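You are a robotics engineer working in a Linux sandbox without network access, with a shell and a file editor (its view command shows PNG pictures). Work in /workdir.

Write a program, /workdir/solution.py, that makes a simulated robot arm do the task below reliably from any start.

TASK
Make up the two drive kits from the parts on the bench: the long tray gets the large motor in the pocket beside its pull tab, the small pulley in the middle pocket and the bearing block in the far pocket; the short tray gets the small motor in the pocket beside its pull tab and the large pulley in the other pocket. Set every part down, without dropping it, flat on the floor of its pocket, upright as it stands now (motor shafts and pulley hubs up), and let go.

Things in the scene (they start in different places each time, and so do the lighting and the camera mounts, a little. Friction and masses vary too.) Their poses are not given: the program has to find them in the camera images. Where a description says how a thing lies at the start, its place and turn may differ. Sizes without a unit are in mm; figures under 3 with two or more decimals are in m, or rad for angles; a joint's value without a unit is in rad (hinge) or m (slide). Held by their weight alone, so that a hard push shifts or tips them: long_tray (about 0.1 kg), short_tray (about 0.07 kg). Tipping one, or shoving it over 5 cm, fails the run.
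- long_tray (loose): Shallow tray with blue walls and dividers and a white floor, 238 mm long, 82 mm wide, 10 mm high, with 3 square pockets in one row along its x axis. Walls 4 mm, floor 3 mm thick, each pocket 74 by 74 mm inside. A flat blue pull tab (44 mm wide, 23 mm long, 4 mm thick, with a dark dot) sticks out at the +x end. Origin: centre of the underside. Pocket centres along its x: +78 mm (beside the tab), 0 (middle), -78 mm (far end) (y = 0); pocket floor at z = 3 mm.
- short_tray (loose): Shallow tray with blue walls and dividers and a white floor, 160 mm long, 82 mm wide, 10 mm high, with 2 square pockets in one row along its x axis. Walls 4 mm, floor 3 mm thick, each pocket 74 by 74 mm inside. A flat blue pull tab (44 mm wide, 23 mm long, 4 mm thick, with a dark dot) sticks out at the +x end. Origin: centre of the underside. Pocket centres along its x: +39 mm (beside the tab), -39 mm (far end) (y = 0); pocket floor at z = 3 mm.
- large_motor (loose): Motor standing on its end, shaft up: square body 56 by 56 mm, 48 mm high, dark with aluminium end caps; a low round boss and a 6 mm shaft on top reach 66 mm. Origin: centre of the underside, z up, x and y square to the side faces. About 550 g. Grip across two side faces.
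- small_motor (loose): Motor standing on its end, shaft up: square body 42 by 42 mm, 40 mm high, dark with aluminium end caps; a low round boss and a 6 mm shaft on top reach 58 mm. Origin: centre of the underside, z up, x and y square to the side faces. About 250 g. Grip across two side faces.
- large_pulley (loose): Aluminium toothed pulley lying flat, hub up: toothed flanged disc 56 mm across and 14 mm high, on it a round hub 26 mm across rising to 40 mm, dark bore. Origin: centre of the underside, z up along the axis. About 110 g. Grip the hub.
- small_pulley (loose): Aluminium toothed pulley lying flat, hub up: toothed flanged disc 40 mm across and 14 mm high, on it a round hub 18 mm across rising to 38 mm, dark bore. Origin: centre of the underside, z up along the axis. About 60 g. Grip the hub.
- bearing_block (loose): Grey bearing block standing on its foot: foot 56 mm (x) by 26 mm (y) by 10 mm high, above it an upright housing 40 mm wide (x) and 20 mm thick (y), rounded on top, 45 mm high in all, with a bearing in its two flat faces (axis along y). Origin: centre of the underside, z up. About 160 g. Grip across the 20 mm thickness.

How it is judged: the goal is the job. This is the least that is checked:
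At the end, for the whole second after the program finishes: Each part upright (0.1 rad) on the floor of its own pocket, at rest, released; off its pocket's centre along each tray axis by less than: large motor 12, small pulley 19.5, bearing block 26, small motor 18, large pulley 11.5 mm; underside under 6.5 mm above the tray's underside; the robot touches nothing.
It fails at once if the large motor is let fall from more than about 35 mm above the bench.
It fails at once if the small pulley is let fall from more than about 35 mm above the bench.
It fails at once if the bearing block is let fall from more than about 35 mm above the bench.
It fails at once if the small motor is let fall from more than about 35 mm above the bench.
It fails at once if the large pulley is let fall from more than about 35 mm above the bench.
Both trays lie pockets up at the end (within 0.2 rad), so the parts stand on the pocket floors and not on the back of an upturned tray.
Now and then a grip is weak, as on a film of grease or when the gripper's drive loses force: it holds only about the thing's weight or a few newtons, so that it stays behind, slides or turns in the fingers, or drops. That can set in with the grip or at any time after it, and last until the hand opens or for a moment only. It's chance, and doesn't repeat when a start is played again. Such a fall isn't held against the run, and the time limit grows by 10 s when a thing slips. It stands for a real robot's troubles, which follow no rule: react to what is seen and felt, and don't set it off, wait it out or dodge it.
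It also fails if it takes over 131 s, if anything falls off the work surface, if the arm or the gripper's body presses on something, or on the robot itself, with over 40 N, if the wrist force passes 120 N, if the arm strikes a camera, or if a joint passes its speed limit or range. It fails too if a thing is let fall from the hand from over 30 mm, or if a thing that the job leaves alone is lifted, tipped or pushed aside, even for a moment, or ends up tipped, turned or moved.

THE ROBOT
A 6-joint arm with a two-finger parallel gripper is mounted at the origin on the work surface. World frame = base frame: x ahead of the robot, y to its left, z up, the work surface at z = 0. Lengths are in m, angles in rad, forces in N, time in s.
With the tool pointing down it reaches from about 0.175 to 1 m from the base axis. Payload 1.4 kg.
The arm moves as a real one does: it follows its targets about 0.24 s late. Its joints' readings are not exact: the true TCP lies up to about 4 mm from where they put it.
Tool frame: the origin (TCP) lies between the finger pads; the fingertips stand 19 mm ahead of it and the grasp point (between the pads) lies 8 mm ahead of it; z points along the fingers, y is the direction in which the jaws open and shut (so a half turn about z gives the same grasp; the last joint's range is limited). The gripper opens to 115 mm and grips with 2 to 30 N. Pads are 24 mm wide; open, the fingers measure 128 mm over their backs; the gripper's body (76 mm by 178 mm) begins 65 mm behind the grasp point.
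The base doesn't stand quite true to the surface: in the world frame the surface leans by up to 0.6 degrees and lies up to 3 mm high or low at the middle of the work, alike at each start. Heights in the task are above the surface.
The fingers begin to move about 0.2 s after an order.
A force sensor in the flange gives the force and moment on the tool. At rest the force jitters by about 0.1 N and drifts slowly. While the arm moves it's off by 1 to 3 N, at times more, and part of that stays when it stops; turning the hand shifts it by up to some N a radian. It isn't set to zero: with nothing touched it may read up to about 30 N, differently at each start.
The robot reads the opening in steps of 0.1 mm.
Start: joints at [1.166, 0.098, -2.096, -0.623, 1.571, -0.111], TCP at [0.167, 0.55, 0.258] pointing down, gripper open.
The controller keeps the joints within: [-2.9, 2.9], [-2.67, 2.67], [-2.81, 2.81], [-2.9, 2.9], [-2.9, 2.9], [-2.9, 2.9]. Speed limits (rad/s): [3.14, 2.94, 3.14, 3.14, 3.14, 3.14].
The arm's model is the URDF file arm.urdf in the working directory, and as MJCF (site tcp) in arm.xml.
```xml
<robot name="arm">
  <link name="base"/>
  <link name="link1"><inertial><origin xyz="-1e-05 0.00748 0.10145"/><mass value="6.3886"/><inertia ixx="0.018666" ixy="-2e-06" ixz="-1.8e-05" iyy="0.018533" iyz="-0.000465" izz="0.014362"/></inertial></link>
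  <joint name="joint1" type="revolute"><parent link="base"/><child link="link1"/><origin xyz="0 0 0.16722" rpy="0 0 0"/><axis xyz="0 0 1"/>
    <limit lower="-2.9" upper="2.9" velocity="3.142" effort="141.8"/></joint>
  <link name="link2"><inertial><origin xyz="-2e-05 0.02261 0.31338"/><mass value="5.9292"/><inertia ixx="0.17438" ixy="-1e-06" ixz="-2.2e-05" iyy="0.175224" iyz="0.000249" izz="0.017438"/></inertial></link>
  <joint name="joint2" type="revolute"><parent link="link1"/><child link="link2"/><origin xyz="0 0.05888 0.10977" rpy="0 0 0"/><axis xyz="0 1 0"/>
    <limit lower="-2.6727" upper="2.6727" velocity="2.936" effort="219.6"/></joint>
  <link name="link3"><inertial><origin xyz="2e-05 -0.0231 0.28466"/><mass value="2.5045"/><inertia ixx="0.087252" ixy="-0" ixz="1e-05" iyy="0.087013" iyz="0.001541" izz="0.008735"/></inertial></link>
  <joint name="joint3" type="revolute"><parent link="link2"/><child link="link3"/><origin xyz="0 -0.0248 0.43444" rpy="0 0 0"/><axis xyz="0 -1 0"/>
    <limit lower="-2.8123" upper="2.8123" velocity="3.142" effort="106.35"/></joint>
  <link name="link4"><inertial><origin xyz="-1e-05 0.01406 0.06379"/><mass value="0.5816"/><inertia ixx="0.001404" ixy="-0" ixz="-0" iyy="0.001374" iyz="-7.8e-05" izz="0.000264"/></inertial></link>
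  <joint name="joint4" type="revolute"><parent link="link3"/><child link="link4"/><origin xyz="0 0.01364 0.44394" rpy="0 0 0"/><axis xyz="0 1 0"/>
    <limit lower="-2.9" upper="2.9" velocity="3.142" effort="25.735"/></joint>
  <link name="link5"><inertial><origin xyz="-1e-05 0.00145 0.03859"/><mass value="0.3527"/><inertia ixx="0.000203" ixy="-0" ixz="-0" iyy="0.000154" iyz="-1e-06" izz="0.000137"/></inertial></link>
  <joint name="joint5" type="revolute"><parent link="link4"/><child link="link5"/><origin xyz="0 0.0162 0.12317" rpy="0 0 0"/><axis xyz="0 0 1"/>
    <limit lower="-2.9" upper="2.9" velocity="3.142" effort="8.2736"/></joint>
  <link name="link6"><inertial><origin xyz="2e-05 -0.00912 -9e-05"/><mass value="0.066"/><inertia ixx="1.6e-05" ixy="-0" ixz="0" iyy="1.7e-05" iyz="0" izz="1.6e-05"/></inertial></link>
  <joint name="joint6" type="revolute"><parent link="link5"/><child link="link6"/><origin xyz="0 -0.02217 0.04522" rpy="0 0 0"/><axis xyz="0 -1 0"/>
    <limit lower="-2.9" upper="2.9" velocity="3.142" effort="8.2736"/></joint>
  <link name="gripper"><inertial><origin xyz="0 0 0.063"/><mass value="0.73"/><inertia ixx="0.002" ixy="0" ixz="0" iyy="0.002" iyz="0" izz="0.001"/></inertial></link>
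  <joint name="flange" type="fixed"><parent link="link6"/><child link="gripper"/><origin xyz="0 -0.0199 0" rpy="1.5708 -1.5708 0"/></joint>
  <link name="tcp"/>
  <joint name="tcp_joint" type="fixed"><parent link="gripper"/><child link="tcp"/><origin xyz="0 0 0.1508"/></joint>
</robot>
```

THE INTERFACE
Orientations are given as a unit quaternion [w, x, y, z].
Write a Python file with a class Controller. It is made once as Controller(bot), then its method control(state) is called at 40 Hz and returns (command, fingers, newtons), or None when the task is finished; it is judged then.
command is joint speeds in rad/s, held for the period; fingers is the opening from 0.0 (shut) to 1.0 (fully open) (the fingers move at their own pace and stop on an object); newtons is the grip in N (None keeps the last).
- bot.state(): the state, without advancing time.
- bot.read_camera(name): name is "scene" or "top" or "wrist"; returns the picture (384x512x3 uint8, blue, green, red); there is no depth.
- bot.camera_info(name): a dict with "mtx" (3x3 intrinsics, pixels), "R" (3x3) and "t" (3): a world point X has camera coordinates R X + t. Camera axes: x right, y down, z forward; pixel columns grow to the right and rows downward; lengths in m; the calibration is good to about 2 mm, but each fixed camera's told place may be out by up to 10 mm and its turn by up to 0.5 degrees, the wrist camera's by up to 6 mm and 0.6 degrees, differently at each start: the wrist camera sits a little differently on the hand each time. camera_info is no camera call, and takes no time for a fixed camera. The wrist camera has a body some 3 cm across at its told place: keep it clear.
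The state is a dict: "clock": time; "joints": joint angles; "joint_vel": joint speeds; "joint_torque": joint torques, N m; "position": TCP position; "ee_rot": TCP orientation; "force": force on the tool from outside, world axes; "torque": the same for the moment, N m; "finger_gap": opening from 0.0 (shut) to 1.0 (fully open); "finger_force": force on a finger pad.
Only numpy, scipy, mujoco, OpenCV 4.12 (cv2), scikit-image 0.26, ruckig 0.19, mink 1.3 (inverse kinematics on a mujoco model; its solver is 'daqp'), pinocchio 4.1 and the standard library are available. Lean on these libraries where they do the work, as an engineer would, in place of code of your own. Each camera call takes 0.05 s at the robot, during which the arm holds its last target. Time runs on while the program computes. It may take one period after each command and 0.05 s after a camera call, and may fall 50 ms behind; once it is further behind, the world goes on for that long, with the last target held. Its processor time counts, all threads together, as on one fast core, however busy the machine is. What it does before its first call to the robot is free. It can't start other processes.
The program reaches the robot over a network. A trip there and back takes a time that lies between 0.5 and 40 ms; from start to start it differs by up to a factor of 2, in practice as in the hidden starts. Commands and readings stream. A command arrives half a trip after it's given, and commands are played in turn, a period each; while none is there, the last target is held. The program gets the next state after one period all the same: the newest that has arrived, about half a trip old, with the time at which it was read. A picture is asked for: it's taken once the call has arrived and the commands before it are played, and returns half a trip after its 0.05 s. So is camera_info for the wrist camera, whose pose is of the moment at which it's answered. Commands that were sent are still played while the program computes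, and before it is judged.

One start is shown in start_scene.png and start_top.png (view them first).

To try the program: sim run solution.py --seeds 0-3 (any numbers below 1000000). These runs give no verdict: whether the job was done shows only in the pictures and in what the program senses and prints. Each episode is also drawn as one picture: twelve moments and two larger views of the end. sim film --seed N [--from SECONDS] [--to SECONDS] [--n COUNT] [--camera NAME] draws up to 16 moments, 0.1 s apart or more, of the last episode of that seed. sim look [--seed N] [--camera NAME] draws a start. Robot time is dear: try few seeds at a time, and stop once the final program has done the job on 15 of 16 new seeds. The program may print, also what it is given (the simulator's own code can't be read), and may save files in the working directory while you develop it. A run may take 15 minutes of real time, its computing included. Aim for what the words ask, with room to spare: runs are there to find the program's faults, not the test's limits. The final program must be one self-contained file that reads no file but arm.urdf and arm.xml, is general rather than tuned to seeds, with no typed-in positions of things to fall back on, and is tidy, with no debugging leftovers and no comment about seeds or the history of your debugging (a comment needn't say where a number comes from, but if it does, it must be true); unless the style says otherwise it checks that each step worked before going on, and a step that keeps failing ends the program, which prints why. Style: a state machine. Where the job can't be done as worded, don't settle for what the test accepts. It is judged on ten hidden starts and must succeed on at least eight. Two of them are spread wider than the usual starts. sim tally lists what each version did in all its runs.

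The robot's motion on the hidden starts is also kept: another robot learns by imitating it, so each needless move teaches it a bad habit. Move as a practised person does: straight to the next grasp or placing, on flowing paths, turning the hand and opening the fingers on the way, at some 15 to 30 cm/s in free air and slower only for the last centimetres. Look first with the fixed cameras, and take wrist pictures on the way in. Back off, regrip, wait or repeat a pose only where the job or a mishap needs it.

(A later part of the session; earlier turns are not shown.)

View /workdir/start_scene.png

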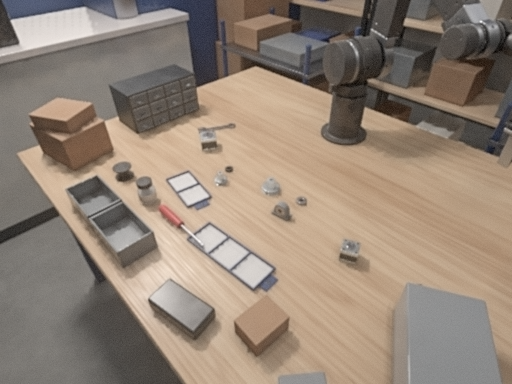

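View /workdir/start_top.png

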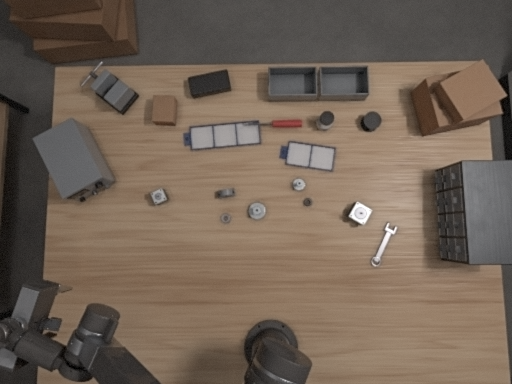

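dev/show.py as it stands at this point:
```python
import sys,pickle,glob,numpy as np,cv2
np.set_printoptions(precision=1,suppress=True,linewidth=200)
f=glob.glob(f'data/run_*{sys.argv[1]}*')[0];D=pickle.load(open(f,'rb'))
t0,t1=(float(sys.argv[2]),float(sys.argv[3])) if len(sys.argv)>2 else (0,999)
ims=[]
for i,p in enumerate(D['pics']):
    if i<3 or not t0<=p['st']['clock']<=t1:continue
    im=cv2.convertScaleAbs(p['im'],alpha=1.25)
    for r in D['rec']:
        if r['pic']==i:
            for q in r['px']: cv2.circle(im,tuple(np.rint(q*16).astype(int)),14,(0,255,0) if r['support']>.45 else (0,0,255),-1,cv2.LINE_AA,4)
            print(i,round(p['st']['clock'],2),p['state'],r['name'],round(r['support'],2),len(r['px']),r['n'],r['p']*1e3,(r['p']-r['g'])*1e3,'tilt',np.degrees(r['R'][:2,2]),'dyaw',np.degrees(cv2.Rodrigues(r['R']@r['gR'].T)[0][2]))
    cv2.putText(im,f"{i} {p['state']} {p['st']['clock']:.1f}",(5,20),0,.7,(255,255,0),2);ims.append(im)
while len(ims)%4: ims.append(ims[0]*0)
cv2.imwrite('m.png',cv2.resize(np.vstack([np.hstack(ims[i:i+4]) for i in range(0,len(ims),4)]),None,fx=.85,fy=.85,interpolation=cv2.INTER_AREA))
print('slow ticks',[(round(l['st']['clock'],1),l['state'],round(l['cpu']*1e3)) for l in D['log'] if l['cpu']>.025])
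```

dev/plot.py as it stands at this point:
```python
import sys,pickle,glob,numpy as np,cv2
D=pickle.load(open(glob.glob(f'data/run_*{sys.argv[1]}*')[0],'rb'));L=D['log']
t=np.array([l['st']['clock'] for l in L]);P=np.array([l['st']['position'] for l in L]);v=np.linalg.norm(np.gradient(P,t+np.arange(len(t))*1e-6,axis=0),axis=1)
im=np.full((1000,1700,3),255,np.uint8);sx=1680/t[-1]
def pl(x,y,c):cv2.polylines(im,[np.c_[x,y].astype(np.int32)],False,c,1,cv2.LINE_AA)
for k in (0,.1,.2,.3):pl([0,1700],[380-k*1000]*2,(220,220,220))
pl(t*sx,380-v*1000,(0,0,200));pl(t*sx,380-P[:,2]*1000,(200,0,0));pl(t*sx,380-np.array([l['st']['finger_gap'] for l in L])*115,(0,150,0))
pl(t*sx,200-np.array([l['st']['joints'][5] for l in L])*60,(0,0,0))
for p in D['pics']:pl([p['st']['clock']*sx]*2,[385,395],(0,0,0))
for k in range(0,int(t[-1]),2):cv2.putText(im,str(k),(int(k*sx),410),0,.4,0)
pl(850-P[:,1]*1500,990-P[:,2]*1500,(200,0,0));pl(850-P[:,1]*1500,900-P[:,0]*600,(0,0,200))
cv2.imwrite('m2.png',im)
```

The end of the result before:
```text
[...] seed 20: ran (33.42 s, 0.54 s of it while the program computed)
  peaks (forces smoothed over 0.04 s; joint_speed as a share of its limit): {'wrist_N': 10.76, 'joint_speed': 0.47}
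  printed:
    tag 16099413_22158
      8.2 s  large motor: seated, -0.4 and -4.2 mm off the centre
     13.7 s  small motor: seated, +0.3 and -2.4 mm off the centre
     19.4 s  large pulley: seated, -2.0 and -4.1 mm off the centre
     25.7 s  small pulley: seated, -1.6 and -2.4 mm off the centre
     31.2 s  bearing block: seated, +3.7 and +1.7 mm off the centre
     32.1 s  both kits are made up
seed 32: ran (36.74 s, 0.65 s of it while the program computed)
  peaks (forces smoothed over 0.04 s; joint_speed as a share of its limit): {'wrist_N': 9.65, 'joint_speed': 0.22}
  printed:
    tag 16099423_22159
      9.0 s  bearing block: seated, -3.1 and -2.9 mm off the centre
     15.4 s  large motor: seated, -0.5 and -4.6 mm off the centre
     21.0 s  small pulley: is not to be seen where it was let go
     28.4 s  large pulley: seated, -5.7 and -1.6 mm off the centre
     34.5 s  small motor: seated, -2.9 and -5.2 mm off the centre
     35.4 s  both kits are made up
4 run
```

```bash
cd /workdir; python3 dev/show.py 16099423; python3 dev/plot.py 16099425; python3 dev/stats.py 16099
```

View /workdir/m.png

View /workdir/m2.png

```text
3 2.49 APPROACH bearing block 0.33 183 5 [522.7 471.5  -1.4] [ -2.8 -22.5  -1.4] tilt [0. 0.] dyaw [-4.8]
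4 3.05 APPROACH bearing block 0.63 176 5 [521.1 473.4  -2.1] [ -4.3 -20.6  -2.1] tilt [0.  0.1] dyaw [-2.1]
5 5.17 LIFT bearing block 0.69 105 1 [-1.7  0.5 52.1] [-0.2  0.5  2.3] tilt [0.3 0. ] dyaw [0.2]
6 7.13 CARRY bearing block 0.62 105 1 [-1.9  0.6 52.3] [-0.2  0.   0.3] tilt [0.3 0. ] dyaw [0.2]
6 7.13 CARRY long tray 0.66 317 4 [651.3 101.4  -4.4] [ 4.8  2.7 -2.3] tilt [ 0.1 -0.1] dyaw [-1.]
7 8.91 RELEASE long tray 0.82 212 4 [652.6 104.9  -4.7] [ 1.3  3.6 -0.3] tilt [ 0.2 -0.2] dyaw [0.1]
7 8.91 RELEASE bearing block 0.66 175 1 [642.7  24.3  -1.8] [2.3 0.  1.7] tilt [0. 0.] dyaw [0.3]
8 9.94 APPROACH large motor 0.29 292 5 [504.7 -78.2  -6.8] [-4.   4.1 -3.6] tilt [0.1 0. ] dyaw [2.]
9 10.52 APPROACH large motor 0.73 259 5 [509.2 -77.   -8.6] [ 0.5  5.3 -5.4] tilt [ 0.1 -0. ] dyaw [2.6]
10 12.45 LIFT large motor 0.64 215 1 [-1.7  0.4 36. ] [ 0.3  0.4 -1.4] tilt [0.6 0.2] dyaw [0.4]
11 13.55 CARRY large motor 0.64 217 1 [-1.4  0.1 35.8] [ 0.3 -0.3 -0.2] tilt [0.6 0.5] dyaw [0.2]
11 13.55 CARRY long tray 0.63 242 4 [650.1 103.7  -7.1] [-2.5 -1.2 -2.4] tilt [ 0.3 -0.3] dyaw [-0.3]
12 15.26 RELEASE long tray 0.72 107 4 [649. 105.  -6.] [-1.1  1.3  1.1] tilt [ 0.4 -0.3] dyaw [0.3]
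12 15.26 RELEASE large motor 0.72 203 1 [665.6 180.8  -4.7] [ 1.4 -0.1 -0.5] tilt [ 0.2 -0.1] dyaw [0.1]
13 16.66 APPROACH small pulley 0.48 126 1 [468.4  85.1  -4.5] [0.4 1.1 0.6] tilt [ 0. -0.] dyaw [-0.9]
14 18.52 LIFT small pulley 0.73 102 1 [-0.7  0.2 40.1] [ 1.5  0.2 -0.3] tilt [0.2 0. ] dyaw [-0.]
15 19.12 CARRY small pulley 0.77 102 1 [-0.4  0.1 39.8] [ 0.3 -0.1 -0.3] tilt [0.1 0. ] dyaw [-0.]
15 19.12 CARRY long tray 0.53 271 4 [653.2 103.5  -5.4] [ 4.2 -1.5  0.6] tilt [ 0.4 -0.2] dyaw [-0.4]
16 20.93 RELEASE long tray 0.75 179 4 [650.7 105.1  -5. ] [-2.5  1.6  0.4] tilt [ 0.5 -0.2] dyaw [0.2]
16 20.93 RELEASE small pulley 0.32 118 1 [650.4 101.2  -7.7] [-4.6 -2.4 -0.8] tilt [-0.  0.] dyaw [0.1]
17 22.25 SEARCH small pulley 0.61 159 1 [649.6  95.   -4.5] [-5.5 -8.5  0.4] tilt [-0. -0.] dyaw [-0.2]
18 23.11 APPROACH large pulley 0.46 106 1 [536.  165.   -4.3] [0.1 0.1 0.6] tilt [0. 0.] dyaw [0.2]
19 24.96 LIFT large pulley 0.76 108 1 [-1.7  0.1 40.4] [ 0.4  0.1 -0.2] tilt [0.2 0.1] dyaw [-0.]
20 26.67 CARRY large pulley 0.76 107 1 [-2.  0. 41.] [-0.4 -0.   0.5] tilt [0.3 0.1] dyaw [0.]
20 26.67 CARRY short tray 0.64 211 4 [ 663.  -259.    -7.7] [ 2.4  2.1 -2.9] tilt [ 0.1 -0.1] dyaw [-0.7]
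21 28.32 RELEASE short tray 0.74 193 4 [ 664.7 -254.8   -5.8] [1.6 4.2 1.8] tilt [ 0.3 -0. ] dyaw [0.1]
21 28.32 RELEASE large pulley 0.71 122 1 [ 663.  -299.5   -3.9] [ 1.6 -0.8  0.3] tilt [ 0. -0.] dyaw [1.1]
22 29.35 APPROACH small motor 0.34 222 5 [ 512.4 -371.9   -5. ] [2.8 1.4 0.2] tilt [-0.  0.] dyaw [-1.4]
23 29.93 APPROACH small motor 0.83 245 5 [ 510.1 -372.5  -10.3] [ 0.5  0.8 -5.1] tilt [0.1 0. ] dyaw [-2.4]
24 31.86 LIFT small motor 0.67 236 1 [-1.6  0.4 35.1] [ 0.1  0.4 -1.6] tilt [0.6 0.5] dyaw [0.7]
25 32.66 CARRY small motor 0.65 236 1 [-1.6  0.3 35. ] [ 0.  -0.1 -0.1] tilt [0.7 0.7] dyaw [-0.]
25 32.66 CARRY short tray 0.57 261 4 [ 664.6 -256.6   -7.8] [-0.  -1.8 -2. ] tilt [ 0.3 -0.1] dyaw [-0.2]
26 34.42 RELEASE short tray 0.74 110 4 [ 662.6 -255.2   -7. ] [-2.   1.4  0.8] tilt [ 0.4 -0.1] dyaw [-0.]
26 34.42 RELEASE small motor 0.68 243 1 [ 670.5 -219.6   -6.6] [ 1.2 -1.1 -0.4] tilt [0.1 0. ] dyaw [-0.3]
slow ticks [(0.0, 'SURVEY', 1265), (13.6, 'CARRY', 30), (19.2, 'CARRY', 34), (26.7, 'CARRY', 28)]
16099413_22158.pkl ff [17.0 18.0 19.0 20.0 25.0 30.0]
   large motor    t 7.7 end-goal [ 3.2  0.4 -0.5] at wall [-0.6 -0.5] push 12.8 peak 13.0 from wall 0.47s
   small motor    t 13.2 end-goal [ 3.1 -0.6 -3.1] at wall [-0.5 -0.0] push 11.1 peak 14.3 from wall 0.57s
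   large pulley   t 19.0 end-goal [ 2.9 -1.0 -3.6] at wall [ 0.1 -0.6] push 6.8 peak 12.6 from wall 0.62s
   small pulley   t 25.2 end-goal [ 3.4 -0.1 -1.5] at wall [-0.6 -0.3] push 8.5 peak 10.4 from wall 0.52s
   bearing block  t 30.7 end-goal [ 2.9 -0.2 -4.3] at wall [-0.6  0.3] push 6.7 peak 8.5 from wall 0.73s
16099415_22157.pkl ff [20.0 25.0 30.0]
   large motor    t 7.5 end-goal [ 2.8  0.9 -2.8] at wall [-0.7 -0.4] push 7.5 peak 11.7 from wall 0.60s
   small motor    t 13.8 end-goal [ 2.7 -0.8 -3.9] at wall [-0.7  0.1] push 6.6 peak 11.2 from wall 0.68s
   large pulley   t 18.7 end-goal [ 3.0 -1.2  0.9] at wall [-0.5 -0.2] push 7.8 peak 11.4 from wall 0.40s
   small pulley   t 24.2 end-goal [3.3 0.6 0.7] at wall [-0.3 -0.6] push 8.3 peak 11.2 from wall 0.40s
   bearing block  t 29.4 end-goal [ 3.0  0.2 -1.6] at wall [-0.5  0.1] push 9.6 peak 11.9 from wall 0.52s
16099423_22159.pkl ff [ 7.0  8.0 10.0 11.0 20.0 25.0 30.0]
   bearing block  t 8.6 end-goal [ 2.9 -0.0 -2.0] at wall [-0.6  0.1] push 6.2 peak 11.6 from wall 0.52s
   large motor    t 14.9 end-goal [ 3.0  0.5 -0.4] at wall [-0.7 -0.4] push 11.9 peak 12.9 from wall 0.45s
   small pulley   t 20.6 end-goal [ 2.8  0.0 -4.5] at wall [-0.7 -0.0] push 6.7 peak 7.7 from wall 0.70s
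   large pulley   t 28.0 end-goal [ 2.7 -1.4  0.6] at wall [-0.5  0.4] push 6.7 peak 9.8 from wall 0.40s
   small motor    t 34.1 end-goal [ 2.9 -1.2 -1.4] at wall [-0.7 -0.1] push 6.2 peak 11.2 from wall 0.53s
16099425_22155.pkl ff [20.0 25.0 30.0]
   small pulley   t 6.4 end-goal [3.5 0.5 1.7] at wall [-0.7  0.3] push 7.8 peak 12.4 from wall 0.38s
   large pulley   t 12.6 end-goal [ 3.3 -1.2  1.7] at wall [-0.6  0.4] push 10.2 peak 12.7 from wall 0.38s
   bearing block  t 21.7 end-goal [ 2.9  0.1 -0.6] at wall [-0.6 -0.5] push 7.1 peak 11.6 from wall 0.42s
   small motor    t 28.1 end-goal [ 3.2 -0.8 -1.8] at wall [-0.8  0.0] push 8.6 peak 12.7 from wall 0.55s
   large motor    t 34.1 end-goal [ 2.6  0.7 -2.5] at wall [-1.2 -0.7] push 7.0 peak 11.4 from wall 0.57s
[-0.9 -0.9 -0.4] [1.5 1.2 0.6]
dt ms, along hand x -1.2793291806202505 -0.5520721862689906 1.4655799950092498
```

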